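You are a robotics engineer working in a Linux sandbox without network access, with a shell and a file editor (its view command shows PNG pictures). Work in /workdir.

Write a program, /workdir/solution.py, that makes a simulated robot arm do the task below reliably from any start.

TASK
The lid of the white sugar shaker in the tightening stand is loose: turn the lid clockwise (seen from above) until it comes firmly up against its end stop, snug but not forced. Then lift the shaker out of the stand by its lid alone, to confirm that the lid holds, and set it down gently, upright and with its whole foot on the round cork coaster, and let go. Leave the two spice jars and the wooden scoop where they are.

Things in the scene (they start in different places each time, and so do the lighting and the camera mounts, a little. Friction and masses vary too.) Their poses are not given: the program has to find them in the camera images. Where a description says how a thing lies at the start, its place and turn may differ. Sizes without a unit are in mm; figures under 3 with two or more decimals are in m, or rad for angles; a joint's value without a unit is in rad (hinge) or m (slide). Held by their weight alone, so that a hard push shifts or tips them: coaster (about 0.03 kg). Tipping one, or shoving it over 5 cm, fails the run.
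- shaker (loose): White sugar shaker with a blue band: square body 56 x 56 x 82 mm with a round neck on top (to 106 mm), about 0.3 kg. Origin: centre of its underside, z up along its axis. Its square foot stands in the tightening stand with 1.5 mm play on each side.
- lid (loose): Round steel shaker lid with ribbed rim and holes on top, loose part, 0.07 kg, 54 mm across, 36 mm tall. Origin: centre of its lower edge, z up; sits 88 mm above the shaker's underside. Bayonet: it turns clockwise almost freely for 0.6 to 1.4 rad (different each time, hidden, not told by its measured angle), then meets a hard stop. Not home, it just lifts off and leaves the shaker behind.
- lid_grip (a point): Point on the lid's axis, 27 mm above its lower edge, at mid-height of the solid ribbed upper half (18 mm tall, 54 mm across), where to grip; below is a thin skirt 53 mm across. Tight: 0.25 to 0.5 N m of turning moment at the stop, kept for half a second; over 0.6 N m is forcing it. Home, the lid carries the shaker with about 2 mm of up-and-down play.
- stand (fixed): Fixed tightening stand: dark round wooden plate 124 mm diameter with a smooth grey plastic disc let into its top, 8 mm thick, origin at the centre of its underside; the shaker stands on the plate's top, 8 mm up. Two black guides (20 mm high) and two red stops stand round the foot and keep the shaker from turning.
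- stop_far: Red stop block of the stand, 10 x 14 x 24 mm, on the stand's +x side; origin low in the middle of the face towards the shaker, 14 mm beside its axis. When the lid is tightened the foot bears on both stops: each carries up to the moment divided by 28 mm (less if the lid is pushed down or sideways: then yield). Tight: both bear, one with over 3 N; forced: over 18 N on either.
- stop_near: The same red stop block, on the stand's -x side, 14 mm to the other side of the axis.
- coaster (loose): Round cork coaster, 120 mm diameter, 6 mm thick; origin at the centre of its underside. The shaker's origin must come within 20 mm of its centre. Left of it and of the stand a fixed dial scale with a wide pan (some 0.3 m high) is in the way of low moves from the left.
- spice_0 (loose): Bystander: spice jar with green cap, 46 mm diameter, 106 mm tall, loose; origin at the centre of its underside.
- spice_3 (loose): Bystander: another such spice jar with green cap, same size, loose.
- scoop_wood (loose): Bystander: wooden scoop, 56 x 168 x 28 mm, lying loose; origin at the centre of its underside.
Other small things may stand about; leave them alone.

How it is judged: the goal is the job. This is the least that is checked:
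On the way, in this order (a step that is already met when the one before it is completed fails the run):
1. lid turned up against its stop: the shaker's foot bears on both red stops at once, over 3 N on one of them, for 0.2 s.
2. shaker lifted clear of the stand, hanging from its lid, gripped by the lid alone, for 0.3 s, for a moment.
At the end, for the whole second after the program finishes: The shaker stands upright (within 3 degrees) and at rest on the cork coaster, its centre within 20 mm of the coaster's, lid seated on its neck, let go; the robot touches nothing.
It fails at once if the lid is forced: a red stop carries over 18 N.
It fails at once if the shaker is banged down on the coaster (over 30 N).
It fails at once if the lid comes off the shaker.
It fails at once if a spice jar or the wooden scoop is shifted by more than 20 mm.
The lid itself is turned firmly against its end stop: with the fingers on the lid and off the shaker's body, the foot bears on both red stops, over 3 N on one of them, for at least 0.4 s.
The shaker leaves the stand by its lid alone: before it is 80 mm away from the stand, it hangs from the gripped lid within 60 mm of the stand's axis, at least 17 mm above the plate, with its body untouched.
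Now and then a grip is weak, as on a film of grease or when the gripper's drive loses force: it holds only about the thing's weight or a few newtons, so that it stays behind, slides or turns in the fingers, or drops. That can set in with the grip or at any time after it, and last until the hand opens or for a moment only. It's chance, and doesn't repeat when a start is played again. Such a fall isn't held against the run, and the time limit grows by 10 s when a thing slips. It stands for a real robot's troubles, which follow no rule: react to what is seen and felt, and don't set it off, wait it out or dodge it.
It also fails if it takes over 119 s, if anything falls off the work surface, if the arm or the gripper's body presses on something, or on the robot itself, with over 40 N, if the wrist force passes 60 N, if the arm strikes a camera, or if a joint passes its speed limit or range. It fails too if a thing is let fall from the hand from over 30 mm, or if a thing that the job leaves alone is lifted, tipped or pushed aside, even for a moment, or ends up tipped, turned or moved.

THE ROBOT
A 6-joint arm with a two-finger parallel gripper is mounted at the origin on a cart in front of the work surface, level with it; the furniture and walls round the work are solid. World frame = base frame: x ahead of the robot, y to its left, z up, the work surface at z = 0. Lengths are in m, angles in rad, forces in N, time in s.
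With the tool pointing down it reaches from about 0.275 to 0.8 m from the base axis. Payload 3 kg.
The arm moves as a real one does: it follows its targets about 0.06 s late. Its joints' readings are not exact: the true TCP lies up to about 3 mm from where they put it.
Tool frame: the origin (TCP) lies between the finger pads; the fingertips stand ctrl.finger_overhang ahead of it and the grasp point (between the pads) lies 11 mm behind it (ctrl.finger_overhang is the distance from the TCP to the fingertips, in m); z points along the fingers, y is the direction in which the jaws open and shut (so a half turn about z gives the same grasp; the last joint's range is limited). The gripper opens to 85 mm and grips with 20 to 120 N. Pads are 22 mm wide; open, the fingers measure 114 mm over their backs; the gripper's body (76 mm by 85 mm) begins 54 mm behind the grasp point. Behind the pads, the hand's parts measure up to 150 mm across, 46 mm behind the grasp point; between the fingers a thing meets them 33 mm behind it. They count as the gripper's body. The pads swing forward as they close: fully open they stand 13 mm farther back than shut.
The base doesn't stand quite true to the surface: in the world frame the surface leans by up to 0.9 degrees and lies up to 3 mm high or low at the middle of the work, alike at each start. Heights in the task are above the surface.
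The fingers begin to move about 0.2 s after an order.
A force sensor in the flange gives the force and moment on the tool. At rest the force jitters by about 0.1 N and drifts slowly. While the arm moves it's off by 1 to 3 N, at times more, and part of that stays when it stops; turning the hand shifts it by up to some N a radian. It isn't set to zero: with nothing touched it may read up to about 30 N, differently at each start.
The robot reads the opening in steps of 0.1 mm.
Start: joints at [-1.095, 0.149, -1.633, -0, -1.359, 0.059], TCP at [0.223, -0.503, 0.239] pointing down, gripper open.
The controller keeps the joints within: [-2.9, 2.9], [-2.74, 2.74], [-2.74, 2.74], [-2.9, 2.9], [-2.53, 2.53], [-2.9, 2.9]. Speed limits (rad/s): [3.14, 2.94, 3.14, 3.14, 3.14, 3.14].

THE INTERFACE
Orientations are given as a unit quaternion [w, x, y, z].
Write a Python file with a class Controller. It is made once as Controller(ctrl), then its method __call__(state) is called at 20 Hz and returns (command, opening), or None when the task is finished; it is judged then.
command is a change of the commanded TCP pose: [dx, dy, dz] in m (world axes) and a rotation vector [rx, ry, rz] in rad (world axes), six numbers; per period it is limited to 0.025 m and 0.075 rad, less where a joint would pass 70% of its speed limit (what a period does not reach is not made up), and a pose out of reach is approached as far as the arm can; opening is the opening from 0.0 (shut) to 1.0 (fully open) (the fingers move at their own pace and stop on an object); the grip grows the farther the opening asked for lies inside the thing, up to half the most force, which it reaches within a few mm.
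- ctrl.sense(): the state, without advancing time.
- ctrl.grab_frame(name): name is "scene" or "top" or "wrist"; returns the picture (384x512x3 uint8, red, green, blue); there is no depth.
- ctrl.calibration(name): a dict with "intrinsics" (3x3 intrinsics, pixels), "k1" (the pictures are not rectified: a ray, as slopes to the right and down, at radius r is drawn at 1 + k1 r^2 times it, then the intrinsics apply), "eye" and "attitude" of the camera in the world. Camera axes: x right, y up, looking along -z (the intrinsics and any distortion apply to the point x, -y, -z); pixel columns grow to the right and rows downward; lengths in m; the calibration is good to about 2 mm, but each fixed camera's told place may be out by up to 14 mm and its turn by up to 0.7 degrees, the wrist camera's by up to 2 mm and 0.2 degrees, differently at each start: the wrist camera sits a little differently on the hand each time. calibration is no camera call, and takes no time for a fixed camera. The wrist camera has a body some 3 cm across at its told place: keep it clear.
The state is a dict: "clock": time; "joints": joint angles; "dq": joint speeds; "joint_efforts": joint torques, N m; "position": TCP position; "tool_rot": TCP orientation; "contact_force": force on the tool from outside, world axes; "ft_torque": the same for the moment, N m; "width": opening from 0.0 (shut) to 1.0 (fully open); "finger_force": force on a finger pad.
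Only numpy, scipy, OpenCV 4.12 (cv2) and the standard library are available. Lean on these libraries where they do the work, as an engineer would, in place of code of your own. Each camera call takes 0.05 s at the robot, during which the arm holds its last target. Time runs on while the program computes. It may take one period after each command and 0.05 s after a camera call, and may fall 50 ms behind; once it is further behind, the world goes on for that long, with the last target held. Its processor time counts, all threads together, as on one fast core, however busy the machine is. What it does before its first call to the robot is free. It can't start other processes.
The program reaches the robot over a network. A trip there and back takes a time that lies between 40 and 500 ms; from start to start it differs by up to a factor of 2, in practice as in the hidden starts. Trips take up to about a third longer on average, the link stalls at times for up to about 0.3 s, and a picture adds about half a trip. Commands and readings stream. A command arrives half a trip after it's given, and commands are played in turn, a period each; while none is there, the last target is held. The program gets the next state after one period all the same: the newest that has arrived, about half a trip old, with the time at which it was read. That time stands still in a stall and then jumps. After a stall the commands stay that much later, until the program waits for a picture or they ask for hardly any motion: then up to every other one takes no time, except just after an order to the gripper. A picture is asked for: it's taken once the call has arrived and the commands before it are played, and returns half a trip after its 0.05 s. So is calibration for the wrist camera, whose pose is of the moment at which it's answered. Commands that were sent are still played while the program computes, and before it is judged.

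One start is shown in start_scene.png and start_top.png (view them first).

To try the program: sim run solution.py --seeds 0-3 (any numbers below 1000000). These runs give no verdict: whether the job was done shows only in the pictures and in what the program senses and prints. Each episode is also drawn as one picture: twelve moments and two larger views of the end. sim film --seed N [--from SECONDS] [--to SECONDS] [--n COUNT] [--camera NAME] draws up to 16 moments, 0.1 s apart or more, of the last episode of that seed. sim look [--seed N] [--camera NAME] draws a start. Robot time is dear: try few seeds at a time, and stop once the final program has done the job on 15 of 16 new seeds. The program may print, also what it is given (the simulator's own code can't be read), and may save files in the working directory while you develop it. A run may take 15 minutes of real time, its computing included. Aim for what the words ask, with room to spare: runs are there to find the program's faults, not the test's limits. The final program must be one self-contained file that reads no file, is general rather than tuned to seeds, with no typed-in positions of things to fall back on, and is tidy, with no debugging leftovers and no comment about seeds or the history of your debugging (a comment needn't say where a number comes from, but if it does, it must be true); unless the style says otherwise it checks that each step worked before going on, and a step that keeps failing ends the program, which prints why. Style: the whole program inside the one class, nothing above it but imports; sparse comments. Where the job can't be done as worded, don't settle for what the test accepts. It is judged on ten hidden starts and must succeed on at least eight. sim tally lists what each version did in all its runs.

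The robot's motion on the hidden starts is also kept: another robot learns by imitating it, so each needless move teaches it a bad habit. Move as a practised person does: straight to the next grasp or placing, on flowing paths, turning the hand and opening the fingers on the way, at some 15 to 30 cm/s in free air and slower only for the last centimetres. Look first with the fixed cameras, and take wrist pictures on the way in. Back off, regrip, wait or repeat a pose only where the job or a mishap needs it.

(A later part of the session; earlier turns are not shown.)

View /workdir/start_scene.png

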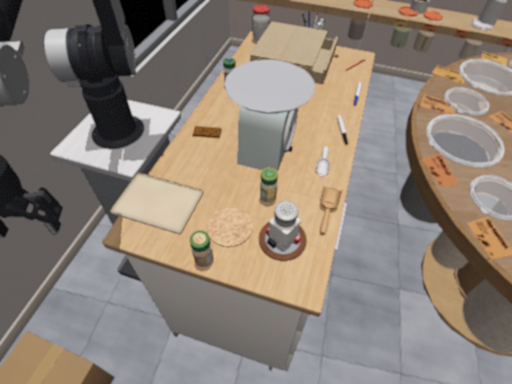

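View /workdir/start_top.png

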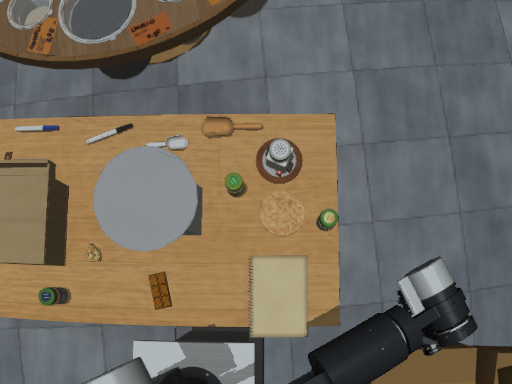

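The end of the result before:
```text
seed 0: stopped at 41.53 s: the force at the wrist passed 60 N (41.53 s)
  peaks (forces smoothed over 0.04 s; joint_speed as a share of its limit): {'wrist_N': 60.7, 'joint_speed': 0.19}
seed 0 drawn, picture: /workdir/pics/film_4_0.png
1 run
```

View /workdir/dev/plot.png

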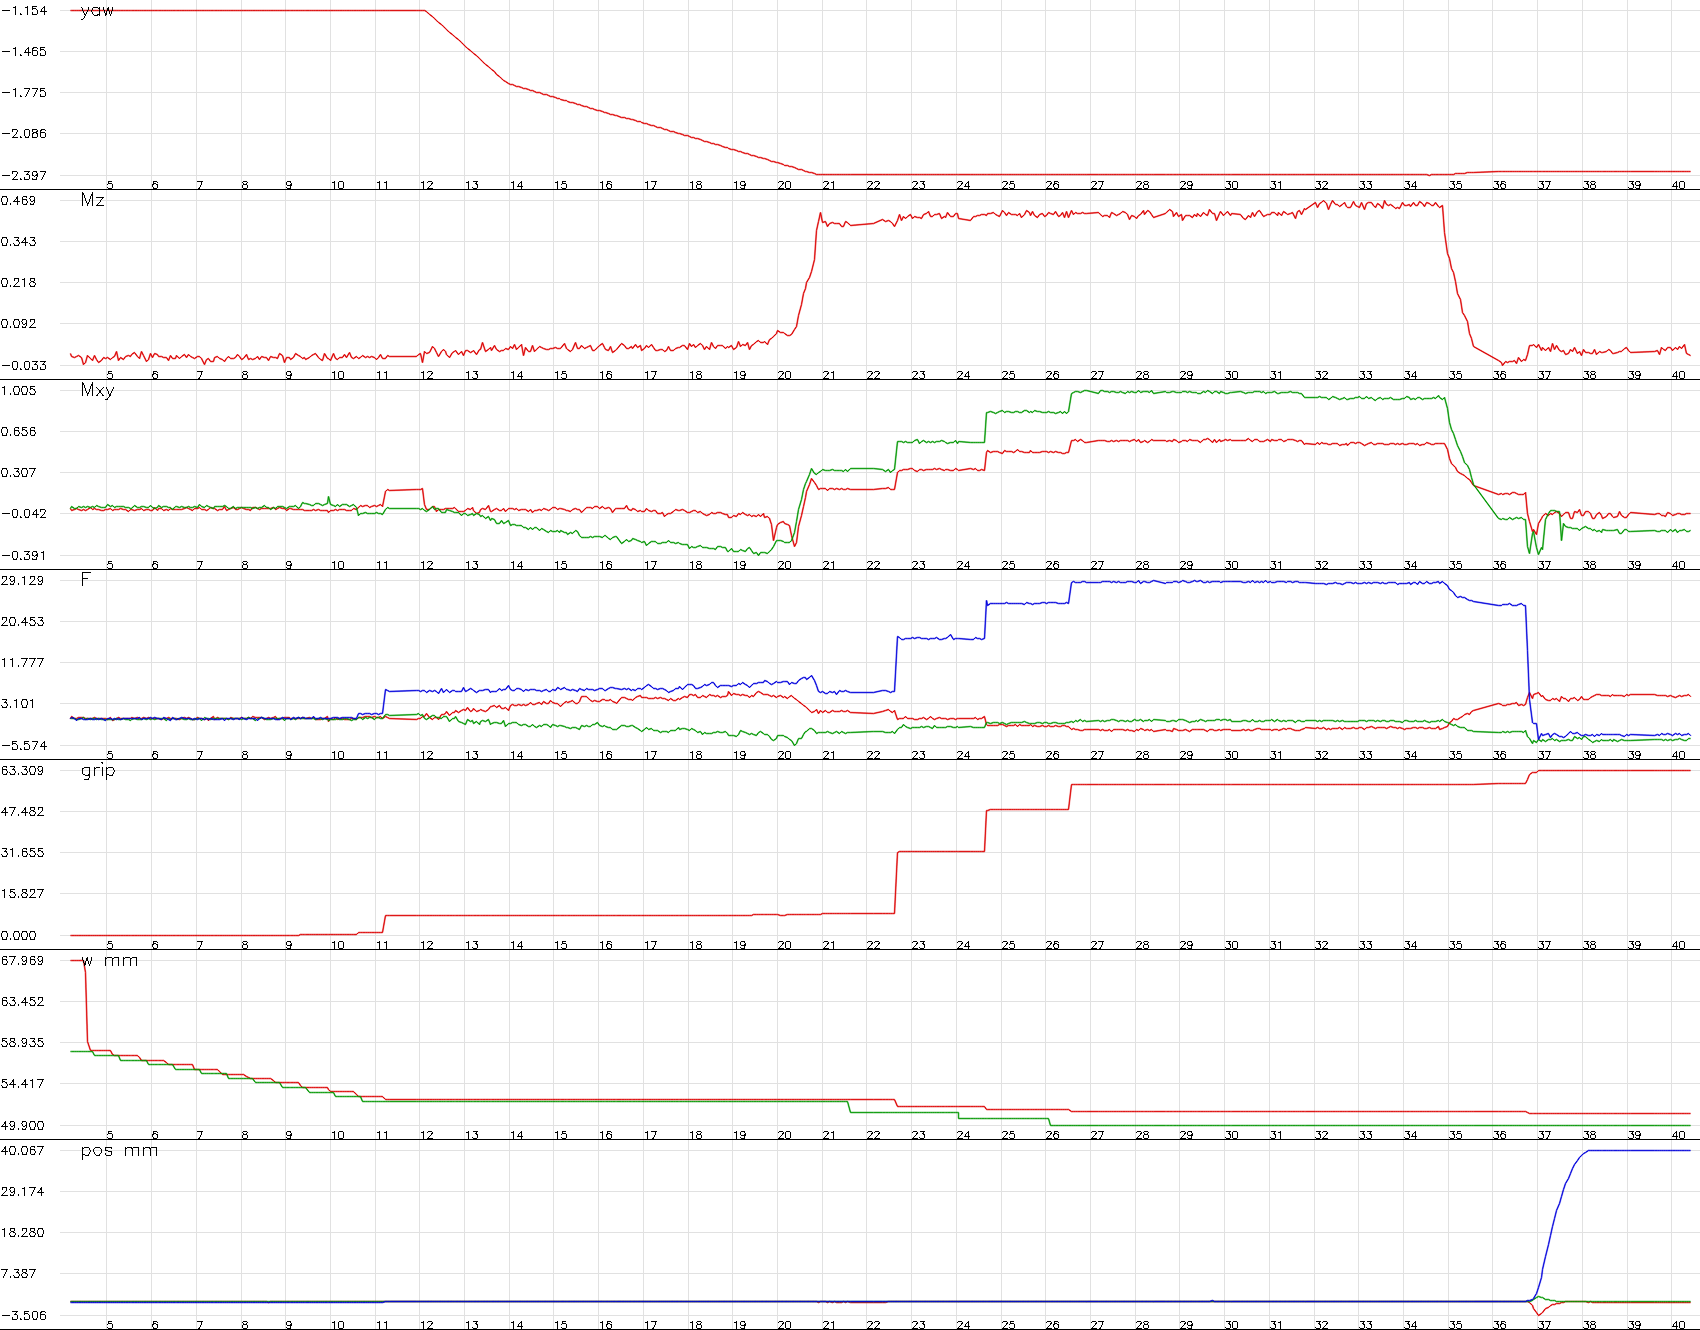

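```bash
cd /workdir; cat > dev/dump.py <<'E'
import pickle,sys,numpy as np
from scipy.spatial.transform import Rotation as Rot
np.set_printoptions(precision=3,suppress=True,linewidth=220,floatmode='fixed',sign=' ')
log=pickle.load(open(sys.argv[1],'rb'))[0]; t0,t1=map(float,sys.argv[2:4]); k=int(sys.argv[4]) if len(sys.argv)>4 else 1
L=[l for l in log if t0<=l['clock']<=t1]; z=log[0]
for l in L[::k]:
    R=Rot.from_quat(l['tool_rot'],scalar_first=True).as_matrix()
    f=lambda v,n:' '.join('%*.*f'%(n+5,n,x) for x in v)
    print('%.2f'%l['clock'],l.get('ph',''),'p',f(l['position']*1e3,2),'|c',f((l['p']-l['position'])*1e3,2),'|yaw %.4f a %.4f'%(np.arctan2(R[1,0],R[0,0]),l['a']),'tilt',f(R[:2,2]*1e3,1),'|F',f(l['contact_force']-z['contact_force'],1),'|M',f(l['ft_torque']-z['ft_torque'],3),'|g %.1f w %.1f %.1f'%(l['finger_force'],l['width']*85,l['op']*85), 'j6 %.2f'%l['joint_efforts'][5])
E
python3 dev/dump.py dev/p_last.pkl 2.4 4.3 2;echo; python3 dev/dump.py dev/p_last.pkl 9 12.4 4; echo; python3 dev/dump.py dev/p_last.pkl 19 21.5; echo;  python3 dev/dump.py dev/p_last.pkl 28 34.5 4; python3 dev/dump.py dev/p_last.pkl 34.5 38.3 ; python3 - <<'E'
import pickle,glob,cv2,numpy as np
log,pics=pickle.load(open('dev/p_last.pkl','rb'))
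P=[p[0] for p in pics]; P+= [P[0]*0]*(6-len(P))
cv2.imwrite('dev/P.png',np.vstack([np.hstack(P[i:i+3]) for i in (0,3)])[...,::-1])
E
```

View /workdir/dev/P.png

```text
2.42  p  474.39 -209.38  180.97 |c    2.51    1.98   -1.01 |yaw -1.1530 a 0.0000 tilt   -0.3    0.2 |F   -0.2    0.2   -0.6 |M    0.013    0.006    0.006 |g 0.0 w 85.0 68.0 j6 0.79
2.50  p  476.00 -207.87  180.49 |c    0.90    0.47   -1.57 |yaw -1.1534 a 0.0000 tilt   -0.5    0.3 |F   -0.3   -0.1   -0.6 |M    0.007    0.016   -0.002 |g 0.0 w 85.0 68.0 j6 0.77
2.62  p  476.76 -207.41  180.43 |c    0.14    0.01   -4.75 |yaw -1.1539 a 0.0000 tilt   -0.3    0.2 |F    0.1    0.0   -0.3 |M    0.016    0.010    0.003 |g 0.0 w 85.0 68.0 j6 0.77
2.72  p  476.87 -207.44  180.48 |c    0.03    0.04  -10.67 |yaw -1.1540 a 0.0000 tilt   -0.1    0.1 |F   -0.1    0.3   -0.4 |M   -0.005    0.013    0.005 |g 0.0 w 85.0 68.0 j6 0.75
2.82  p  477.43 -207.66  180.23 |c   -0.53    0.26  -18.67 |yaw -1.1540 a 0.0000 tilt    1.5   -0.5 |F   -0.2   -0.1   -0.2 |M    0.004    0.039   -0.002 |g 0.0 w 85.0 68.0 j6 0.75
2.92  p  479.06 -208.26  178.54 |c   -2.16    0.86  -26.83 |yaw -1.1540 a 0.0000 tilt    4.7   -1.6 |F    0.2    0.5   -0.2 |M    0.015    0.026    0.004 |g 0.0 w 72.9 68.0 j6 0.72
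3.02  p  480.68 -208.83  174.12 |c   -3.78    1.43  -32.83 |yaw -1.1540 a 0.0000 tilt    8.0   -2.8 |F   -0.4   -1.1    1.0 |M    0.005    0.008   -0.004 |g 0.0 w 68.0 68.0 j6 0.71
3.12  p  479.40 -208.38  164.36 |c   -2.50    0.98  -32.92 |yaw -1.1540 a 0.0000 tilt    5.1   -1.8 |F    0.2    0.1   -0.3 |M    0.010    0.013    0.001 |g 0.0 w 68.0 68.0 j6 0.68
3.22  p  478.08 -207.89  152.96 |c   -1.18    0.49  -29.76 |yaw -1.1540 a 0.0000 tilt    2.1   -0.7 |F   -0.4   -0.5    0.8 |M    0.013    0.010   -0.000 |g 0.0 w 68.0 68.0 j6 0.66
3.32  p  477.52 -207.68  141.81 |c   -0.62    0.28  -24.48 |yaw -1.1540 a 0.0000 tilt    0.8   -0.2 |F    0.2   -0.8    0.0 |M    0.011    0.018    0.009 |g 0.0 w 68.0 68.0 j6 0.65
3.42  p  477.23 -207.58  131.62 |c   -0.33    0.18  -17.55 |yaw -1.1540 a 0.0000 tilt    0.1    0.0 |F   -0.9   -0.0   -0.0 |M    0.008    0.018    0.017 |g 0.0 w 68.0 68.0 j6 0.62
3.52  p  477.04 -207.51  123.16 |c   -0.14    0.11  -10.11 |yaw -1.1540 a 0.0000 tilt   -0.4    0.2 |F   -0.1    0.6   -0.8 |M    0.010    0.026    0.017 |g 0.0 w 68.0 68.0 j6 0.60
3.59  p  476.97 -207.49  118.47 |c   -0.07    0.09   -5.47 |yaw -1.1540 a 0.0000 tilt   -0.5    0.3 |F   -0.3    0.7   -0.5 |M    0.015    0.004   -0.002 |g 0.0 w 68.0 58.0 j6 0.57
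4.22  p  477.06 -207.52  113.36 |c   -0.16    0.12   -0.36 |yaw -1.1540 a 0.0000 tilt   -0.2    0.1 |F    0.0    0.2    0.1 |M   -0.002    0.025    0.006 |g 0.0 w 68.0 58.0 j6 0.43

9.03  p  477.06 -207.52  113.36 |c   -0.16    0.12   -0.36 |yaw -1.1540 a 0.0000 tilt   -0.2    0.1 |F   -0.2    0.2    0.0 |M   -0.002    0.005    0.003 |g 0.0 w 54.5 54.0 j6 0.17
9.21  p  477.06 -207.52  113.36 |c   -0.16    0.12   -0.36 |yaw -1.1540 a 0.0000 tilt   -0.2    0.1 |F   -0.5    0.0   -0.1 |M    0.006    0.027    0.013 |g 0.0 w 54.5 54.0 j6 0.16
9.43  p  477.06 -207.52  113.34 |c   -0.16    0.12   -0.34 |yaw -1.1540 a 0.0000 tilt   -0.2    0.1 |F   -0.4    0.2    0.1 |M   -0.006    0.048    0.002 |g 0.1 w 54.0 54.0 j6 0.17
9.62  p  477.05 -207.52  113.36 |c   -0.15    0.12   -0.36 |yaw -1.1540 a 0.0000 tilt   -0.2    0.1 |F   -0.3    0.3    0.3 |M    0.000    0.031    0.011 |g 0.1 w 54.0 53.5 j6 0.17
9.82  p  477.06 -207.53  113.37 |c   -0.16    0.13   -0.37 |yaw -1.1540 a 0.0000 tilt   -0.2    0.1 |F   -0.3   -0.1   -0.1 |M   -0.006    0.034   -0.006 |g 0.1 w 54.0 53.5 j6 0.18
10.01  p  477.07 -207.53  113.37 |c   -0.17    0.13   -0.37 |yaw -1.1540 a 0.0000 tilt   -0.1    0.1 |F   -0.3    0.0    0.0 |M   -0.006    0.035   -0.008 |g 0.0 w 53.5 53.5 j6 0.17
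10.20  p  477.06 -207.52  113.36 |c   -0.16    0.12   -0.36 |yaw -1.1540 a 0.0000 tilt   -0.2    0.1 |F   -0.4   -0.0    0.1 |M    0.006    0.026    0.002 |g 0.0 w 53.5 53.0 j6 0.17
10.42  p  477.07 -207.51  113.36 |c   -0.17    0.11   -0.36 |yaw -1.1540 a 0.0000 tilt   -0.1    0.1 |F   -0.5    0.0    0.3 |M   -0.010    0.023    0.017 |g 0.0 w 53.5 53.0 j6 0.16
10.62  p  477.07 -207.52  113.36 |c   -0.17    0.12   -0.36 |yaw -1.1540 a 0.0000 tilt   -0.1    0.1 |F   -0.2    0.3    1.1 |M    0.020   -0.057   -0.000 |g 0.9 w 53.0 53.0 j6 0.17
10.82  p  477.07 -207.52  113.37 |c   -0.17    0.12   -0.37 |yaw -1.1540 a 0.0000 tilt   -0.1    0.1 |F   -0.0    0.1    1.0 |M    0.039   -0.034    0.005 |g 0.9 w 53.0 52.5 j6 0.17
11.03  p  477.07 -207.52  113.36 |c   -0.17    0.12   -0.36 |yaw -1.1540 a 0.0000 tilt   -0.2    0.1 |F   -0.2    0.4    1.1 |M    0.028   -0.033   -0.005 |g 0.9 w 53.0 52.5 j6 0.18
11.22  p  477.12 -207.53  113.43 |c   -0.22    0.13   -0.43 |yaw -1.1540 a 0.0000 tilt   -0.0    0.1 |F   -0.0    1.0    6.0 |M    0.154    0.000   -0.002 |g 7.6 w 52.7 52.5 j6 0.17
11.97  p  477.11 -207.53  113.42 |c   -0.21    0.13   -0.42 |yaw -1.1540 a -0.0450 tilt   -0.0    0.1 |F   -0.4    1.3    5.8 |M    0.169    0.009    0.011 |g 7.6 w 52.7 52.5 j6 0.17
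12.15  p  477.11 -207.54  113.42 |c   -0.21    0.14   -0.42 |yaw -1.1686 a -0.1050 tilt   -0.1    0.1 |F    0.6   -0.0    5.4 |M    0.002   -0.016    0.016 |g 7.6 w 52.7 52.5 j6 0.91
12.38  p  477.11 -207.54  113.42 |c   -0.21    0.14   -0.42 |yaw -1.2328 a -0.1650 tilt   -0.0    0.1 |F   -0.1    0.3    5.7 |M   -0.010    0.006    0.017 |g 7.6 w 52.7 52.5 j6 0.91

19.02  p  477.14 -207.56  113.46 |c   -0.24    0.16   -0.46 |yaw -2.2075 a -1.0900 tilt    0.1    0.0 |F    4.8   -3.4    6.9 |M   -0.050   -0.355    0.027 |g 7.7 w 52.7 52.5 j6 0.84
19.07  p  477.13 -207.56  113.45 |c   -0.23    0.16   -0.45 |yaw -2.2125 a -1.0950 tilt    0.0    0.0 |F    4.8   -3.7    6.9 |M   -0.057   -0.359    0.034 |g 7.7 w 52.7 52.5 j6 0.83
19.12  p  477.14 -207.54  113.44 |c   -0.24    0.14   -0.44 |yaw -2.2175 a -1.1000 tilt    0.0    0.0 |F    4.7   -3.2    7.4 |M   -0.032   -0.355    0.051 |g 7.7 w 52.7 52.5 j6 0.82
19.18  p  477.14 -207.56  113.45 |c   -0.24    0.16   -0.45 |yaw -2.2225 a -1.1050 tilt    0.0    0.0 |F    4.4   -2.4    7.2 |M   -0.040   -0.341    0.035 |g 7.7 w 52.7 52.5 j6 0.82
19.23  p  477.14 -207.55  113.45 |c   -0.24    0.15   -0.45 |yaw -2.2275 a -1.1100 tilt    0.1    0.0 |F    4.7   -2.6    7.6 |M   -0.022   -0.350    0.043 |g 7.7 w 52.7 52.5 j6 0.83
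19.27  p  477.14 -207.54  113.45 |c   -0.24    0.14   -0.45 |yaw -2.2325 a -1.1150 tilt    0.0    0.0 |F    4.5   -2.8    7.1 |M   -0.041   -0.356    0.038 |g 7.7 w 52.7 52.5 j6 0.83
19.32  p  477.14 -207.55  113.45 |c   -0.24    0.15   -0.45 |yaw -2.2375 a -1.1200 tilt    0.0    0.0 |F    4.4   -3.0    6.8 |M   -0.052   -0.336    0.048 |g 7.7 w 52.7 52.5 j6 0.84
19.38  p  477.14 -207.55  113.47 |c   -0.24    0.15   -0.47 |yaw -2.2425 a -1.1250 tilt    0.1    0.0 |F    4.0   -3.3    6.5 |M   -0.039   -0.329    0.027 |g 7.7 w 52.7 52.5 j6 0.82
19.43  p  477.13 -207.55  113.45 |c   -0.23    0.15   -0.45 |yaw -2.2475 a -1.1300 tilt    0.0    0.0 |F    4.6   -3.0    7.0 |M   -0.055   -0.348    0.038 |g 7.7 w 52.7 52.5 j6 0.83
19.47  p  477.14 -207.56  113.45 |c   -0.24    0.16   -0.45 |yaw -2.2517 a -1.1350 tilt    0.0    0.0 |F    4.4   -3.1    7.3 |M   -0.051   -0.374    0.041 |g 7.7 w 52.7 52.5 j6 0.82
19.52  p  477.14 -207.55  113.45 |c   -0.24    0.15   -0.45 |yaw -2.2575 a -1.1400 tilt    0.1    0.0 |F    5.0   -3.3    7.3 |M   -0.053   -0.367    0.051 |g 7.7 w 52.7 52.5 j6 0.84
19.57  p  477.13 -207.56  113.45 |c   -0.23    0.16   -0.45 |yaw -2.2625 a -1.1450 tilt    0.0    0.0 |F    5.4   -2.7    7.6 |M   -0.038   -0.388    0.053 |g 7.7 w 52.7 52.5 j6 0.82
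19.62  p  477.14 -207.55  113.46 |c   -0.24    0.15   -0.46 |yaw -2.2675 a -1.1500 tilt    0.1    0.0 |F    5.2   -2.6    7.6 |M   -0.054   -0.368    0.047 |g 7.7 w 52.7 52.5 j6 0.82
19.68  p  477.14 -207.56  113.45 |c   -0.24    0.16   -0.45 |yaw -2.2725 a -1.1550 tilt    0.0    0.0 |F    4.6   -2.9    7.5 |M   -0.035   -0.369    0.049 |g 7.7 w 52.7 52.5 j6 0.84
19.71  p  477.15 -207.55  113.45 |c   -0.25    0.15   -0.45 |yaw -2.2758 a -1.1600 tilt    0.0    0.0 |F    4.6   -3.1    8.0 |M   -0.066   -0.364    0.050 |g 7.7 w 52.7 52.5 j6 0.83
19.77  p  477.14 -207.56  113.45 |c   -0.24    0.16   -0.45 |yaw -2.2825 a -1.1650 tilt    0.0    0.0 |F    4.6   -3.2    7.7 |M   -0.054   -0.372    0.041 |g 7.7 w 52.7 52.5 j6 0.83
19.82  p  477.14 -207.55  113.45 |c   -0.24    0.15   -0.45 |yaw -2.2875 a -1.1700 tilt    0.0    0.0 |F    4.5   -3.5    7.4 |M   -0.073   -0.362    0.056 |g 7.7 w 52.7 52.5 j6 0.83
19.87  p  477.15 -207.56  113.46 |c   -0.25    0.16   -0.46 |yaw -2.2916 a -1.1750 tilt    0.1    0.0 |F    4.4   -4.2    7.2 |M   -0.122   -0.342    0.060 |g 7.7 w 52.7 52.5 j6 0.85
19.91  p  477.13 -207.58  113.46 |c   -0.23    0.18   -0.46 |yaw -2.2957 a -1.1800 tilt    0.0   -0.0 |F    4.5   -4.4    7.3 |M   -0.259   -0.315    0.065 |g 7.7 w 52.7 52.5 j6 0.87
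19.98  p  477.14 -207.56  113.46 |c   -0.24    0.16   -0.46 |yaw -2.3024 a -1.1850 tilt    0.0   -0.0 |F    4.0   -4.0    7.7 |M   -0.153   -0.265    0.076 |g 7.7 w 52.7 52.5 j6 0.87
20.00  p  477.12 -207.56  113.44 |c   -0.22    0.16   -0.44 |yaw -2.3049 a -1.1900 tilt   -0.0    0.0 |F    4.2   -3.4    7.6 |M   -0.120   -0.267    0.085 |g 7.7 w 52.7 52.5 j6 0.87
20.06  p  477.13 -207.56  113.45 |c   -0.23    0.16   -0.45 |yaw -2.3107 a -1.1950 tilt    0.0    0.0 |F    4.4   -3.4    7.5 |M   -0.109   -0.264    0.080 |g 7.7 w 52.7 52.5 j6 0.86
20.12  p  477.13 -207.56  113.45 |c   -0.23    0.16   -0.45 |yaw -2.3174 a -1.2000 tilt    0.0    0.0 |F    4.0   -3.4    7.8 |M   -0.099   -0.272    0.077 |g 7.7 w 52.7 52.5 j6 0.86
20.17  p  477.14 -207.57  113.46 |c   -0.24    0.17   -0.46 |yaw -2.3216 a -1.2050 tilt    0.0   -0.0 |F    4.2   -3.6    7.8 |M   -0.119   -0.278    0.075 |g 7.7 w 52.7 52.5 j6 0.86
20.22  p  477.13 -207.57  113.46 |c   -0.23    0.17   -0.46 |yaw -2.3266 a -1.2100 tilt    0.0    0.0 |F    3.9   -3.8    7.7 |M   -0.125   -0.279    0.068 |g 7.7 w 52.7 52.5 j6 0.85
20.27  p  477.13 -207.55  113.46 |c   -0.23    0.15   -0.46 |yaw -2.3324 a -1.2150 tilt    0.0    0.0 |F    4.3   -4.2    7.2 |M   -0.130   -0.279    0.069 |g 7.7 w 52.7 52.5 j6 0.86
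20.32  p  477.13 -207.56  113.46 |c   -0.23    0.16   -0.46 |yaw -2.3365 a -1.2200 tilt    0.0    0.0 |F    4.4   -4.4    7.6 |M   -0.218   -0.268    0.072 |g 7.7 w 52.7 52.5 j6 0.86
20.38  p  477.12 -207.59  113.45 |c   -0.22    0.19   -0.45 |yaw -2.3424 a -1.2250 tilt    0.0   -0.0 |F    3.9   -5.4    7.4 |M   -0.314   -0.198    0.087 |g 7.7 w 52.7 52.5 j6 0.88
20.43  p  477.11 -207.58  113.45 |c   -0.21    0.18   -0.45 |yaw -2.3473 a -1.2300 tilt   -0.0   -0.0 |F    3.6   -5.0    7.3 |M   -0.277   -0.109    0.095 |g 7.7 w 52.7 52.5 j6 0.90
20.48  p  477.10 -207.56  113.44 |c   -0.20    0.16   -0.44 |yaw -2.3522 a -1.2350 tilt   -0.1    0.0 |F    3.3   -4.1    8.0 |M   -0.145   -0.004    0.129 |g 7.7 w 52.7 52.5 j6 0.93
20.52  p  477.09 -207.55  113.44 |c   -0.19    0.15   -0.44 |yaw -2.3571 a -1.2400 tilt   -0.1    0.1 |F    2.8   -3.9    8.4 |M   -0.049    0.080    0.165 |g 7.7 w 52.7 52.5 j6 0.96
20.57  p  477.10 -207.54  113.45 |c   -0.20    0.14   -0.45 |yaw -2.3620 a -1.2450 tilt   -0.1    0.1 |F    2.4   -3.2    8.6 |M    0.027    0.168    0.198 |g 7.8 w 52.7 52.5 j6 0.99
20.62  p  477.08 -207.54  113.45 |c   -0.18    0.14   -0.45 |yaw -2.3669 a -1.2450 tilt   -0.1    0.1 |F    2.1   -2.6    8.6 |M    0.105    0.215    0.211 |g 7.8 w 52.7 52.5 j6 1.03
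20.66  p  477.08 -207.53  113.45 |c   -0.18    0.13   -0.45 |yaw -2.3702 a -1.2450 tilt   -0.1    0.1 |F    2.0   -2.6    8.3 |M    0.154    0.235    0.231 |g 7.8 w 52.7 52.5 j6 1.03
20.73  p  477.07 -207.53  113.44 |c   -0.17    0.13   -0.44 |yaw -2.3768 a -1.2450 tilt   -0.2    0.1 |F    1.4   -1.9    8.6 |M    0.217    0.291    0.244 |g 7.8 w 52.7 52.5 j6 1.06
20.77  p  477.06 -207.53  113.43 |c   -0.16    0.13   -0.43 |yaw -2.3809 a -1.2450 tilt   -0.2    0.1 |F    0.9   -1.8    9.0 |M    0.263    0.342    0.264 |g 7.9 w 52.7 52.5 j6 1.07
20.82  p  477.05 -207.51  113.41 |c   -0.15    0.11   -0.41 |yaw -2.3858 a -1.2450 tilt   -0.2    0.1 |F    1.1   -2.4    7.9 |M    0.228    0.303    0.302 |g 7.9 w 52.7 52.5 j6 1.12
20.88  p  477.05 -207.51  113.40 |c   -0.15    0.11   -0.40 |yaw -2.3914 a -1.2450 tilt   -0.2    0.1 |F    1.5   -2.9    6.8 |M    0.210    0.297    0.390 |g 7.9 w 52.7 52.5 j6 1.18
20.92  p  477.03 -207.52  113.39 |c   -0.13    0.12   -0.39 |yaw -2.3947 a -1.2450 tilt   -0.2    0.1 |F    0.7   -2.6    5.6 |M    0.174    0.313    0.416 |g 8.0 w 52.7 52.5 j6 1.15
20.97  p  477.05 -207.52  113.40 |c   -0.15    0.12   -0.40 |yaw -2.3958 a -1.2450 tilt   -0.2    0.1 |F    1.2   -2.8    5.5 |M    0.181    0.314    0.444 |g 8.0 w 52.7 52.5 j6 1.21
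21.02  p  477.05 -207.52  113.41 |c   -0.15    0.12   -0.41 |yaw -2.3961 a -1.2450 tilt   -0.2    0.1 |F    0.9   -2.6    5.7 |M    0.179    0.331    0.415 |g 8.1 w 52.7 52.5 j6 1.19
21.07  p  477.05 -207.52  113.40 |c   -0.15    0.12   -0.40 |yaw -2.3961 a -1.2450 tilt   -0.2    0.1 |F    1.2   -2.7    5.3 |M    0.181    0.329    0.418 |g 8.1 w 52.7 52.5 j6 1.18
21.12  p  477.04 -207.52  113.41 |c   -0.14    0.12   -0.41 |yaw -2.3961 a -1.2450 tilt   -0.2    0.1 |F    0.9   -2.5    5.3 |M    0.161    0.330    0.402 |g 8.1 w 52.7 52.5 j6 1.21
21.17  p  477.05 -207.50  113.41 |c   -0.15    0.10   -0.41 |yaw -2.3961 a -1.2450 tilt   -0.2    0.1 |F    1.0   -2.7    5.6 |M    0.181    0.330    0.409 |g 8.1 w 52.7 52.5 j6 1.20
21.23  p  477.04 -207.53  113.40 |c   -0.14    0.13   -0.40 |yaw -2.3962 a -1.2450 tilt   -0.2    0.1 |F    1.4   -3.0    5.4 |M    0.180    0.336    0.413 |g 8.1 w 52.7 52.5 j6 1.19
21.27  p  477.05 -207.50  113.41 |c   -0.15    0.10   -0.41 |yaw -2.3961 a -1.2450 tilt   -0.2    0.1 |F    1.2   -2.6    5.7 |M    0.169    0.329    0.411 |g 8.1 w 52.7 52.5 j6 1.21
21.32  p  477.03 -207.52  113.39 |c   -0.13    0.12   -0.39 |yaw -2.3962 a -1.2450 tilt   -0.3    0.1 |F    1.1   -2.6    5.1 |M    0.180    0.329    0.410 |g 8.1 w 52.7 52.5 j6 1.19
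21.38  p  477.03 -207.51  113.39 |c   -0.13    0.11   -0.39 |yaw -2.3962 a -1.2450 tilt   -0.3    0.1 |F    1.0   -2.9    5.9 |M    0.175    0.327    0.411 |g 8.1 w 52.7 52.5 j6 1.19
21.43  p  477.04 -207.52  113.40 |c   -0.14    0.12   -0.40 |yaw -2.3962 a -1.2450 tilt   -0.2    0.1 |F    1.2   -2.6    5.6 |M    0.180    0.329    0.402 |g 8.1 w 52.7 52.5 j6 1.20
21.48  p  477.05 -207.52  113.41 |c   -0.15    0.12   -0.41 |yaw -2.3962 a -1.2450 tilt   -0.2    0.1 |F    1.0   -2.7    5.7 |M    0.173    0.322    0.400 |g 8.1 w 52.7 52.5 j6 1.20

28.02  p  477.13 -207.57  113.63 |c   -0.23    0.17   -0.63 |yaw -2.3961 a -1.2450 tilt   -0.0   -0.0 |F   -2.7   -0.3   28.5 |M    0.579    0.985    0.426 |g 57.8 w 51.4 49.9 j6 1.19
28.22  p  477.15 -207.56  113.64 |c    0.00    0.16   -0.64 |yaw -2.3961 a -1.2450 tilt    0.0   -0.1 |F   -2.9   -0.2   28.7 |M    0.583    0.995    0.436 |g 57.8 w 51.4 49.9 j6 1.21
28.42  p  477.13 -207.57  113.62 |c    0.27    0.17   -0.62 |yaw -2.3961 a -1.2450 tilt   -0.0   -0.0 |F   -3.1   -0.0   29.0 |M    0.583    0.978    0.429 |g 57.8 w 51.4 49.9 j6 1.20
28.42  p  477.13 -207.57  113.62 |c    0.27    0.17   -0.62 |yaw -2.3961 a -1.2450 tilt   -0.0   -0.0 |F   -3.1   -0.0   29.0 |M    0.583    0.978    0.429 |g 57.8 w 51.4 49.9 j6 1.20
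< truncated lines 87-101 >
...-0.2   28.9 |M    0.579    0.989    0.445 |g 57.8 w 51.4 49.9 j6 1.23
31.82  p  477.14 -207.57  113.63 |c   -0.24    0.67   -0.63 |yaw -2.3968 a -1.2450 tilt   -0.0   -0.0 |F   -2.3   -0.3   28.6 |M    0.564    0.942    0.452 |g 57.8 w 51.4 49.9 j6 1.25
32.02  p  477.14 -207.57  113.64 |c   -0.24    0.67   -0.64 |yaw -2.3969 a -1.2450 tilt    0.0   -0.1 |F   -2.5   -0.3   28.3 |M    0.550    0.942    0.473 |g 57.8 w 51.4 49.9 j6 1.26
32.22  p  477.15 -207.56  113.63 |c   -0.25    0.41   -0.63 |yaw -2.3968 a -1.2450 tilt    0.0   -0.0 |F   -2.2   -0.3   28.4 |M    0.565    0.945    0.482 |g 57.8 w 51.4 49.9 j6 1.26
32.42  p  477.15 -207.57  113.63 |c   -0.25    0.17   -0.63 |yaw -2.3969 a -1.2450 tilt    0.0   -0.0 |F   -2.5   -0.3   28.3 |M    0.560    0.951    0.479 |g 57.8 w 51.4 49.9 j6 1.19
32.62  p  477.14 -207.57  113.63 |c   -0.24    0.17   -0.63 |yaw -2.3968 a -1.2450 tilt   -0.0   -0.1 |F   -2.6   -0.2   28.2 |M    0.555    0.932    0.468 |g 57.8 w 51.4 49.9 j6 0.90
32.83  p  477.13 -207.57  113.62 |c   -0.23    0.17   -0.62 |yaw -2.3969 a -1.2450 tilt   -0.0   -0.0 |F   -2.4   -0.4   28.5 |M    0.566    0.940    0.459 |g 57.8 w 51.4 49.9 j6 0.90
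33.02  p  477.15 -207.57  113.63 |c   -0.25   -0.08   -0.63 |yaw -2.3968 a -1.2450 tilt    0.0   -0.0 |F   -2.2   -0.2   28.3 |M    0.567    0.955    0.458 |g 57.8 w 51.4 49.9 j6 0.90
33.23  p  477.15 -207.57  113.64 |c   -0.25   -0.33   -0.64 |yaw -2.3968 a -1.2450 tilt    0.0   -0.1 |F   -2.3   -0.3   28.5 |M    0.558    0.933    0.474 |g 57.8 w 51.4 49.9 j6 0.84
33.42  p  477.14 -207.56  113.63 |c   -0.24   -0.34   -0.63 |yaw -2.3968 a -1.2450 tilt   -0.0   -0.1 |F   -2.4   -0.3   28.7 |M    0.565    0.936    0.470 |g 57.8 w 51.4 49.9 j6 0.54
33.62  p  477.13 -207.57  113.63 |c   -0.23   -0.33   -0.63 |yaw -2.3968 a -1.2450 tilt   -0.0   -0.0 |F   -2.5   -0.4   28.3 |M    0.557    0.939    0.469 |g 57.8 w 51.4 49.9 j6 0.53
33.83  p  477.14 -207.56  113.62 |c   -0.24   -0.09   -0.62 |yaw -2.3968 a -1.2450 tilt   -0.0   -0.0 |F   -2.3   -0.3   28.5 |M    0.550    0.932    0.455 |g 57.8 w 51.4 49.9 j6 0.54
34.02  p  477.14 -207.57  113.63 |c   -0.24    0.17   -0.63 |yaw -2.3968 a -1.2450 tilt   -0.0   -0.0 |F   -2.7   -0.2   28.4 |M    0.554    0.940    0.465 |g 57.8 w 51.4 49.9 j6 0.55
34.23  p  477.14 -207.57  113.63 |c   -0.24    0.17   -0.63 |yaw -2.3969 a -1.2450 tilt    0.0   -0.0 |F   -2.3   -0.5   28.5 |M    0.560    0.937    0.473 |g 57.8 w 51.4 49.9 j6 0.88
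34.42  p  477.15 -207.57  113.64 |c   -0.25    0.17   -0.64 |yaw -2.3969 a -1.2450 tilt    0.0   -0.0 |F   -2.3   -0.5   28.4 |M    0.557    0.932    0.471 |g 57.8 w 51.4 49.9 j6 0.89
34.52  p  477.15 -207.58  113.63 |c   -0.25    0.18   -0.63 |yaw -2.3968 a -1.2435 tilt    0.0   -0.1 |F   -2.4   -0.4   28.7 |M    0.567    0.936    0.473 |g 57.8 w 51.4 49.9 j6 0.89
34.58  p  477.14 -207.57  113.63 |c   -0.24    0.17   -0.63 |yaw -2.3969 a -1.2420 tilt    0.0   -0.0 |F   -2.2   -0.6   28.4 |M    0.564    0.935    0.470 |g 57.8 w 51.4 49.9 j6 0.88
34.62  p  477.14 -207.57  113.63 |c   -0.24    0.17   -0.63 |yaw -2.3969 a -1.2405 tilt    0.0   -0.0 |F   -2.5   -0.4   28.4 |M    0.556    0.934    0.466 |g 57.8 w 51.4 49.9 j6 0.90
34.67  p  477.15 -207.56  113.64 |c   -0.25    0.16   -0.64 |yaw -2.3968 a -1.2390 tilt    0.0   -0.0 |F   -2.4   -0.3   28.5 |M    0.551    0.943    0.464 |g 57.8 w 51.4 49.9 j6 0.89
34.72  p  477.13 -207.58  113.63 |c   -0.23    0.18   -0.63 |yaw -2.3969 a -1.2375 tilt   -0.0   -0.1 |F   -2.5   -0.5   28.7 |M    0.559    0.936    0.474 |g 57.8 w 51.4 49.9 j6 0.89
34.77  p  477.14 -207.57  113.63 |c   -0.24    0.17   -0.63 |yaw -2.3969 a -1.2360 tilt   -0.0   -0.0 |F   -2.1   -0.3   28.7 |M    0.560    0.958    0.463 |g 57.8 w 51.4 49.9 j6 0.61
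34.82  p  477.14 -207.56  113.63 |c   -0.24    0.16   -0.63 |yaw -2.3969 a -1.2345 tilt    0.0   -0.0 |F   -2.6   -0.5   28.4 |M    0.558    0.941    0.458 |g 57.8 w 51.4 49.9 j6 0.16
34.88  p  477.13 -207.56  113.62 |c   -0.23    0.16   -0.62 |yaw -2.3968 a -1.2330 tilt   -0.0   -0.0 |F   -2.4   -0.1   28.9 |M    0.560    0.931    0.464 |g 57.8 w 51.4 49.9 j6 -0.52
34.92  p  477.14 -207.57  113.63 |c   -0.24    0.17   -0.63 |yaw -2.3956 a -1.2315 tilt   -0.0   -0.0 |F   -2.3   -0.4   28.5 |M    0.564    0.943    0.381 |g 57.8 w 51.4 49.9 j6 -0.43
34.98  p  477.14 -207.58  113.64 |c   -0.24    0.18   -0.64 |yaw -2.3941 a -1.2300 tilt    0.0   -0.0 |F   -1.9   -0.7   28.0 |M    0.507    0.855    0.319 |g 57.8 w 51.4 49.9 j6 -0.49
35.02  p  477.16 -207.59  113.63 |c   -0.26    0.19   -0.63 |yaw -2.3926 a -1.2285 tilt    0.1   -0.1 |F   -1.2   -0.8   27.1 |M    0.432    0.736    0.305 |g 57.7 w 51.4 49.9 j6 -0.52
35.07  p  477.16 -207.58  113.63 |c   -0.26    0.18   -0.63 |yaw -2.3915 a -1.2270 tilt    0.1   -0.1 |F   -1.0   -1.1   26.8 |M    0.390    0.672    0.273 |g 57.7 w 51.4 49.9 j6 -0.53
35.12  p  477.17 -207.59  113.64 |c   -0.27    0.19   -0.64 |yaw -2.3901 a -1.2255 tilt    0.1   -0.1 |F   -0.3   -1.3   26.4 |M    0.376    0.636    0.259 |g 57.6 w 51.4 49.9 j6 -0.56
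35.17  p  477.17 -207.59  113.62 |c   -0.27    0.19   -0.62 |yaw -2.3886 a -1.2240 tilt    0.1   -0.1 |F   -0.7   -1.2   25.9 |M    0.357    0.585    0.233 |g 57.6 w 51.4 49.9 j6 -0.58
35.22  p  477.18 -207.58  113.63 |c   -0.28    0.18   -0.63 |yaw -2.3872 a -1.2225 tilt    0.1   -0.1 |F   -0.5   -1.4   25.5 |M    0.324    0.535    0.198 |g 57.6 w 51.4 49.9 j6 -0.60
35.27  p  477.17 -207.58  113.62 |c   -0.27    0.18   -0.62 |yaw -2.3858 a -1.2210 tilt    0.1   -0.1 |F   -0.1   -1.7   25.7 |M    0.309    0.489    0.180 |g 57.6 w 51.4 49.9 j6 -0.64
35.33  p  477.18 -207.58  113.62 |c   -0.28    0.18   -0.62 |yaw -2.3841 a -1.2195 tilt    0.1   -0.1 |F    0.0   -1.7   25.5 |M    0.302    0.447    0.140 |g 57.7 w 51.4 49.9 j6 -0.67
35.37  p  477.19 -207.58  113.62 |c   -0.29    0.18   -0.62 |yaw -2.3829 a -1.2180 tilt    0.1   -0.1 |F    0.5   -1.6   25.4 |M    0.287    0.395    0.131 |g 57.7 w 51.4 49.9 j6 -0.67
35.42  p  477.19 -207.57  113.62 |c   -0.29    0.17   -0.62 |yaw -2.3812 a -1.2165 tilt    0.1   -0.1 |F    0.6   -2.4   25.0 |M    0.268    0.367    0.113 |g 57.7 w 51.4 49.9 j6 -0.70
35.47  p  477.19 -207.58  113.62 |c   -0.29    0.18   -0.62 |yaw -2.3800 a -1.2150 tilt    0.1   -0.1 |F    0.4   -2.4   24.9 |M    0.253    0.334    0.075 |g 57.8 w 51.4 49.9 j6 -0.71
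35.52  p  477.20 -207.59  113.62 |c   -0.30    0.19   -0.62 |yaw -2.3784 a -1.2135 tilt    0.2   -0.1 |F    1.2   -2.4   24.8 |M    0.230    0.270    0.059 |g 57.8 w 51.4 49.9 j6 -0.74
35.58  p  477.20 -207.59  113.62 |c   -0.30    0.19   -0.61 |yaw -2.3769 a -1.2135 tilt    0.2   -0.1 |F    1.3   -2.4   24.5 |M    0.203    0.210    0.036 |g 57.9 w 51.4 49.9 j6 -0.78
36.12  p  477.24 -207.60  113.62 |c   -0.34    0.20   -0.58 |yaw -2.3699 a -1.2135 tilt    0.3   -0.1 |F    2.7   -2.8   23.8 |M    0.127   -0.081   -0.006 |g 58.0 w 51.4 49.9 j6 -0.81
36.18  p  477.21 -207.59  113.61 |c   -0.31    0.19   -0.45 |yaw -2.3699 a -1.2135 tilt    0.2   -0.1 |F    2.6   -2.8   23.7 |M    0.136   -0.084   -0.012 |g 58.0 w 51.4 49.9 j6 -0.80
36.22  p  477.25 -207.60  113.63 |c   -0.35    0.20   -0.29 |yaw -2.3699 a -1.2135 tilt    0.3   -0.1 |F    2.4   -2.6   24.0 |M    0.130   -0.081   -0.021 |g 58.0 w 51.4 49.9 j6 -0.80
36.28  p  477.23 -207.60  113.62 |c   -0.33    0.20    0.02 |yaw -2.3698 a -1.2135 tilt    0.3   -0.1 |F    2.4   -2.6   23.9 |M    0.134   -0.087   -0.011 |g 58.0 w 51.4 49.9 j6 -0.79
36.33  p  477.23 -207.59  113.62 |c   -0.33    0.19    0.44 |yaw -2.3698 a -1.2135 tilt    0.3   -0.1 |F    2.6   -2.5   23.9 |M    0.137   -0.088   -0.012 |g 58.0 w 51.4 49.9 j6 -0.79
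36.38  p  477.23 -207.60  113.62 |c   -0.33    0.20    1.00 |yaw -2.3699 a -1.2135 tilt    0.3   -0.1 |F    2.7   -2.7   24.2 |M    0.128   -0.072   -0.011 |g 58.0 w 51.4 49.9 j6 -0.78
36.43  p  477.23 -207.61  113.62 |c   -0.33    0.21    1.69 |yaw -2.3699 a -1.2135 tilt    0.3   -0.1 |F    2.7   -2.6   23.8 |M    0.143   -0.086   -0.011 |g 58.0 w 51.4 49.9 j6 -0.81
36.48  p  477.23 -207.60  113.63 |c   -0.33    0.20    2.53 |yaw -2.3699 a -1.2135 tilt    0.3   -0.1 |F    2.8   -2.6   23.8 |M    0.146   -0.079   -0.006 |g 58.0 w 51.4 49.9 j6 -0.81
36.53  p  477.23 -207.60  113.62 |c   -0.33    0.20    3.52 |yaw -2.3699 a -1.2135 tilt    0.3   -0.1 |F    2.9   -2.6   23.7 |M    0.135   -0.071   -0.016 |g 58.0 w 51.4 49.9 j6 -0.80
36.57  p  477.23 -207.60  113.62 |c   -0.33    0.20    4.65 |yaw -2.3699 a -1.2135 tilt    0.3   -0.1 |F    2.5   -2.5   23.9 |M    0.132   -0.083    0.001 |g 58.0 w 51.4 49.9 j6 -0.80
36.63  p  477.24 -207.59  113.63 |c   -0.34    0.19    5.90 |yaw -2.3698 a -1.2135 tilt    0.3   -0.1 |F    2.5   -2.5   24.1 |M    0.127   -0.071   -0.010 |g 58.0 w 51.4 49.9 j6 -0.80
36.68  p  477.24 -207.60  113.62 |c   -0.34    0.20    7.28 |yaw -2.3698 a -1.2135 tilt    0.3   -0.1 |F    2.4   -2.7   23.8 |M    0.133   -0.085   -0.003 |g 58.0 w 51.4 49.9 j6 -0.79
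36.73  p  477.22 -207.59  113.61 |c   -0.32    0.19    8.80 |yaw -2.3699 a -1.2135 tilt    0.2   -0.1 |F    2.5   -2.3   23.8 |M    0.145   -0.086   -0.008 |g 58.0 w 51.4 49.9 j6 -0.80
36.78  p  477.20 -207.58  113.71 |c   -0.30    0.18   10.30 |yaw -2.3699 a -1.2135 tilt    0.4   -0.1 |F    4.0   -3.6   14.2 |M   -0.034   -0.319    0.012 |g 59.8 w 51.3 49.9 j6 -0.81
36.83  p  476.96 -207.49  113.81 |c   -0.06    0.09   11.89 |yaw -2.3699 a -1.2135 tilt   -0.2    0.1 |F    5.2   -4.1    3.9 |M   -0.097   -0.376    0.039 |g 61.7 w 51.2 49.9 j6 -0.78
36.88  p  476.24 -207.24  114.00 |c    0.66   -0.16   13.45 |yaw -2.3699 a -1.2135 tilt   -2.3    0.9 |F    3.9   -5.1   -0.8 |M   -0.186   -0.208    0.039 |g 62.4 w 51.2 49.9 j6 -0.87
36.92  p  475.37 -206.92  114.40 |c    1.53   -0.48   14.88 |yaw -2.3694 a -1.2135 tilt   -4.7    1.8 |F    4.8   -4.5   -1.2 |M   -0.169   -0.191    0.041 |g 62.4 w 51.2 49.9 j6 -0.75
36.98  p  474.23 -206.51  115.63 |c    2.67   -0.89   15.49 |yaw -2.3688 a -1.2135 tilt   -7.4    2.7 |F    4.9   -4.8   -1.1 |M   -0.207   -0.329    0.031 |g 62.5 w 51.2 49.9 j6 -0.77
37.02  p  473.61 -206.28  117.14 |c    3.29   -1.12   15.86 |yaw -2.3685 a -1.2135 tilt   -8.3    3.1 |F    5.1   -4.3   -4.5 |M   -0.119   -0.385    0.043 |g 63.0 w 51.2 49.9 j6 -0.75
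37.08  p  473.90 -206.37  119.97 |c    3.00   -1.03   14.90 |yaw -2.3683 a -1.2135 tilt   -7.3    2.7 |F    4.2   -4.7   -3.2 |M   -0.071   -0.327    0.024 |g 63.0 w 51.2 49.9 j6 -0.76
37.12  p  474.37 -206.55  121.93 |c    2.53   -0.85   14.80 |yaw -2.3682 a -1.2135 tilt   -6.2    2.3 |F    4.6   -4.2   -3.5 |M   -0.060   -0.340    0.034 |g 63.0 w 51.2 49.9 j6 -0.76
37.17  p  475.20 -206.84  125.42 |c    1.70   -0.56   13.12 |yaw -2.3680 a -1.2135 tilt   -4.3    1.6 |F    3.6   -4.6   -3.3 |M   -0.029   -0.087    0.024 |g 63.0 w 51.2 49.9 j6 -0.76
37.23  p  475.71 -207.02  128.56 |c    1.19   -0.38   11.74 |yaw -2.3679 a -1.2135 tilt   -3.1    1.2 |F    3.5   -4.3   -3.2 |M   -0.044   -0.034    0.033 |g 63.0 w 51.2 49.9 j6 -0.76
37.28  p  476.03 -207.14  130.97 |c    0.87   -0.26   11.02 |yaw -2.3678 a -1.2135 tilt   -2.3    0.9 |F    3.5   -4.2   -4.1 |M   -0.032   -0.010    0.021 |g 63.0 w 51.2 49.9 j6 -0.76
37.33  p  476.30 -207.24  133.23 |c    0.60   -0.16   10.37 |yaw -2.3677 a -1.2135 tilt   -1.6    0.7 |F    3.8   -4.0   -3.4 |M   -0.039   -0.013    0.045 |g 63.0 w 51.2 49.9 j6 -0.76
37.38  p  476.48 -207.31  135.36 |c    0.42   -0.09    9.73 |yaw -2.3677 a -1.2135 tilt   -1.1    0.5 |F    3.7   -4.5   -3.1 |M   -0.023   -0.014    0.025 |g 63.0 w 51.2 49.9 j6 -0.76
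37.43  p  476.62 -207.36  137.42 |c    0.28   -0.04    9.06 |yaw -2.3676 a -1.2135 tilt   -0.8    0.4 |F    3.8   -4.1   -3.4 |M   -0.018   -0.020    0.038 |g 63.0 w 51.2 49.9 j6 -0.77
37.48  p  476.71 -207.40  139.37 |c    0.19   -0.00    8.36 |yaw -2.3676 a -1.2135 tilt   -0.6    0.3 |F    3.1   -4.6   -3.7 |M   -0.032   -0.017    0.025 |g 63.0 w 51.2 49.9 j6 -0.76
37.53  p  476.84 -207.45  141.24 |c    0.06    0.05    7.62 |yaw -2.3676 a -1.2135 tilt   -0.3    0.2 |F    4.3   -4.4   -3.8 |M   -0.059   -0.265    0.020 |g 63.3 w 51.2 49.9 j6 -0.76
37.58  p  477.04 -207.51  143.03 |c   -0.14    0.11    6.81 |yaw -2.3675 a -1.2135 tilt    0.2   -0.0 |F    3.8   -4.4   -3.9 |M   -0.040   -0.125    0.023 |g 63.3 w 51.2 49.9 j6 -0.79
37.63  p  477.16 -207.55  144.62 |c   -0.26    0.15    6.07 |yaw -2.3675 a -1.2135 tilt    0.5   -0.1 |F    3.8   -4.5   -3.8 |M   -0.018   -0.148    0.010 |g 63.3 w 51.2 49.9 j6 -0.79
37.68  p  477.14 -207.54  145.99 |c   -0.24    0.14    5.39 |yaw -2.3675 a -1.2135 tilt    0.4   -0.1 |F    3.3   -4.2   -3.2 |M   -0.025   -0.152    0.014 |g 63.3 w 51.2 49.9 j6 -0.81
37.73  p  477.07 -207.53  147.29 |c   -0.17    0.13    4.64 |yaw -2.3675 a -1.2135 tilt    0.2    0.0 |F    3.8   -4.4   -2.7 |M   -0.073   -0.158    0.025 |g 63.3 w 51.2 49.9 j6 -0.83
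37.78  p  477.05 -207.52  148.54 |c   -0.15    0.12    3.81 |yaw -2.3675 a -1.2135 tilt    0.1    0.0 |F    3.9   -4.4   -3.2 |M   -0.075   -0.163    0.021 |g 63.3 w 51.2 49.9 j6 -0.86
37.83  p  477.06 -207.52  149.65 |c   -0.16    0.12    3.01 |yaw -2.3675 a -1.2135 tilt    0.1    0.0 |F    4.0   -3.6   -3.3 |M   -0.013   -0.167    0.032 |g 63.3 w 51.2 49.9 j6 -0.85
37.88  p  477.07 -207.52  150.63 |c   -0.17    0.12    2.22 |yaw -2.3675 a -1.2135 tilt    0.2    0.0 |F    3.4   -4.0   -3.0 |M   -0.019   -0.161    0.015 |g 63.3 w 51.2 49.9 j6 -0.86
37.93  p  477.08 -207.52  151.45 |c   -0.18    0.12    1.51 |yaw -2.3675 a -1.2135 tilt    0.2    0.0 |F    3.7   -3.8   -3.4 |M    0.000   -0.183    0.020 |g 63.3 w 51.2 49.9 j6 -0.88
37.98  p  477.07 -207.52  152.02 |c   -0.17    0.12    0.98 |yaw -2.3675 a -1.2135 tilt    0.1    0.0 |F    4.2   -4.2   -3.7 |M   -0.046   -0.162    0.007 |g 63.3 w 51.2 49.9 j6 -0.91
38.03  p  477.09 -207.52  152.65 |c   -0.19    0.12    0.35 |yaw -2.3675 a -1.2135 tilt    0.2    0.0 |F    3.6   -3.6   -3.5 |M   -0.044   -0.157    0.025 |g 63.3 w 51.2 49.9 j6 -0.90
38.08  p  477.05 -207.52  152.94 |c   -0.15    0.12    0.06 |yaw -2.3675 a -1.2135 tilt    0.1    0.1 |F    3.6   -3.6   -3.3 |M   -0.015   -0.151    0.018 |g 63.3 w 51.2 49.9 j6 -0.93
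38.13  p  477.04 -207.51  153.27 |c   -0.14    0.11   -0.27 |yaw -2.3676 a -1.2135 tilt    0.1    0.1 |F    3.7   -4.2   -3.7 |M   -0.017   -0.161    0.019 |g 63.3 w 51.2 49.9 j6 -0.94
38.18  p  477.05 -207.50  153.44 |c   -0.15    0.10   -0.44 |yaw -2.3675 a -1.2135 tilt    0.1    0.1 |F    4.0   -4.4   -3.6 |M   -0.030   -0.160    0.016 |g 63.3 w 51.2 49.9 j6 -0.96
38.23  p  477.04 -207.51  153.49 |c   -0.14    0.11   -0.49 |yaw -2.3675 a -1.2135 tilt    0.0    0.1 |F    4.2   -4.8   -3.4 |M   -0.072   -0.180    0.015 |g 63.3 w 51.2 49.9 j6 -0.96
38.28  p  477.04 -207.50  153.52 |c   -0.14    0.10   -0.52 |yaw -2.3675 a -1.2135 tilt    0.0    0.1 |F    4.4   -4.6   -3.8 |M   -0.073   -0.172    0.027 |g 63.3 w 51.2 49.9 j6 -0.96
```

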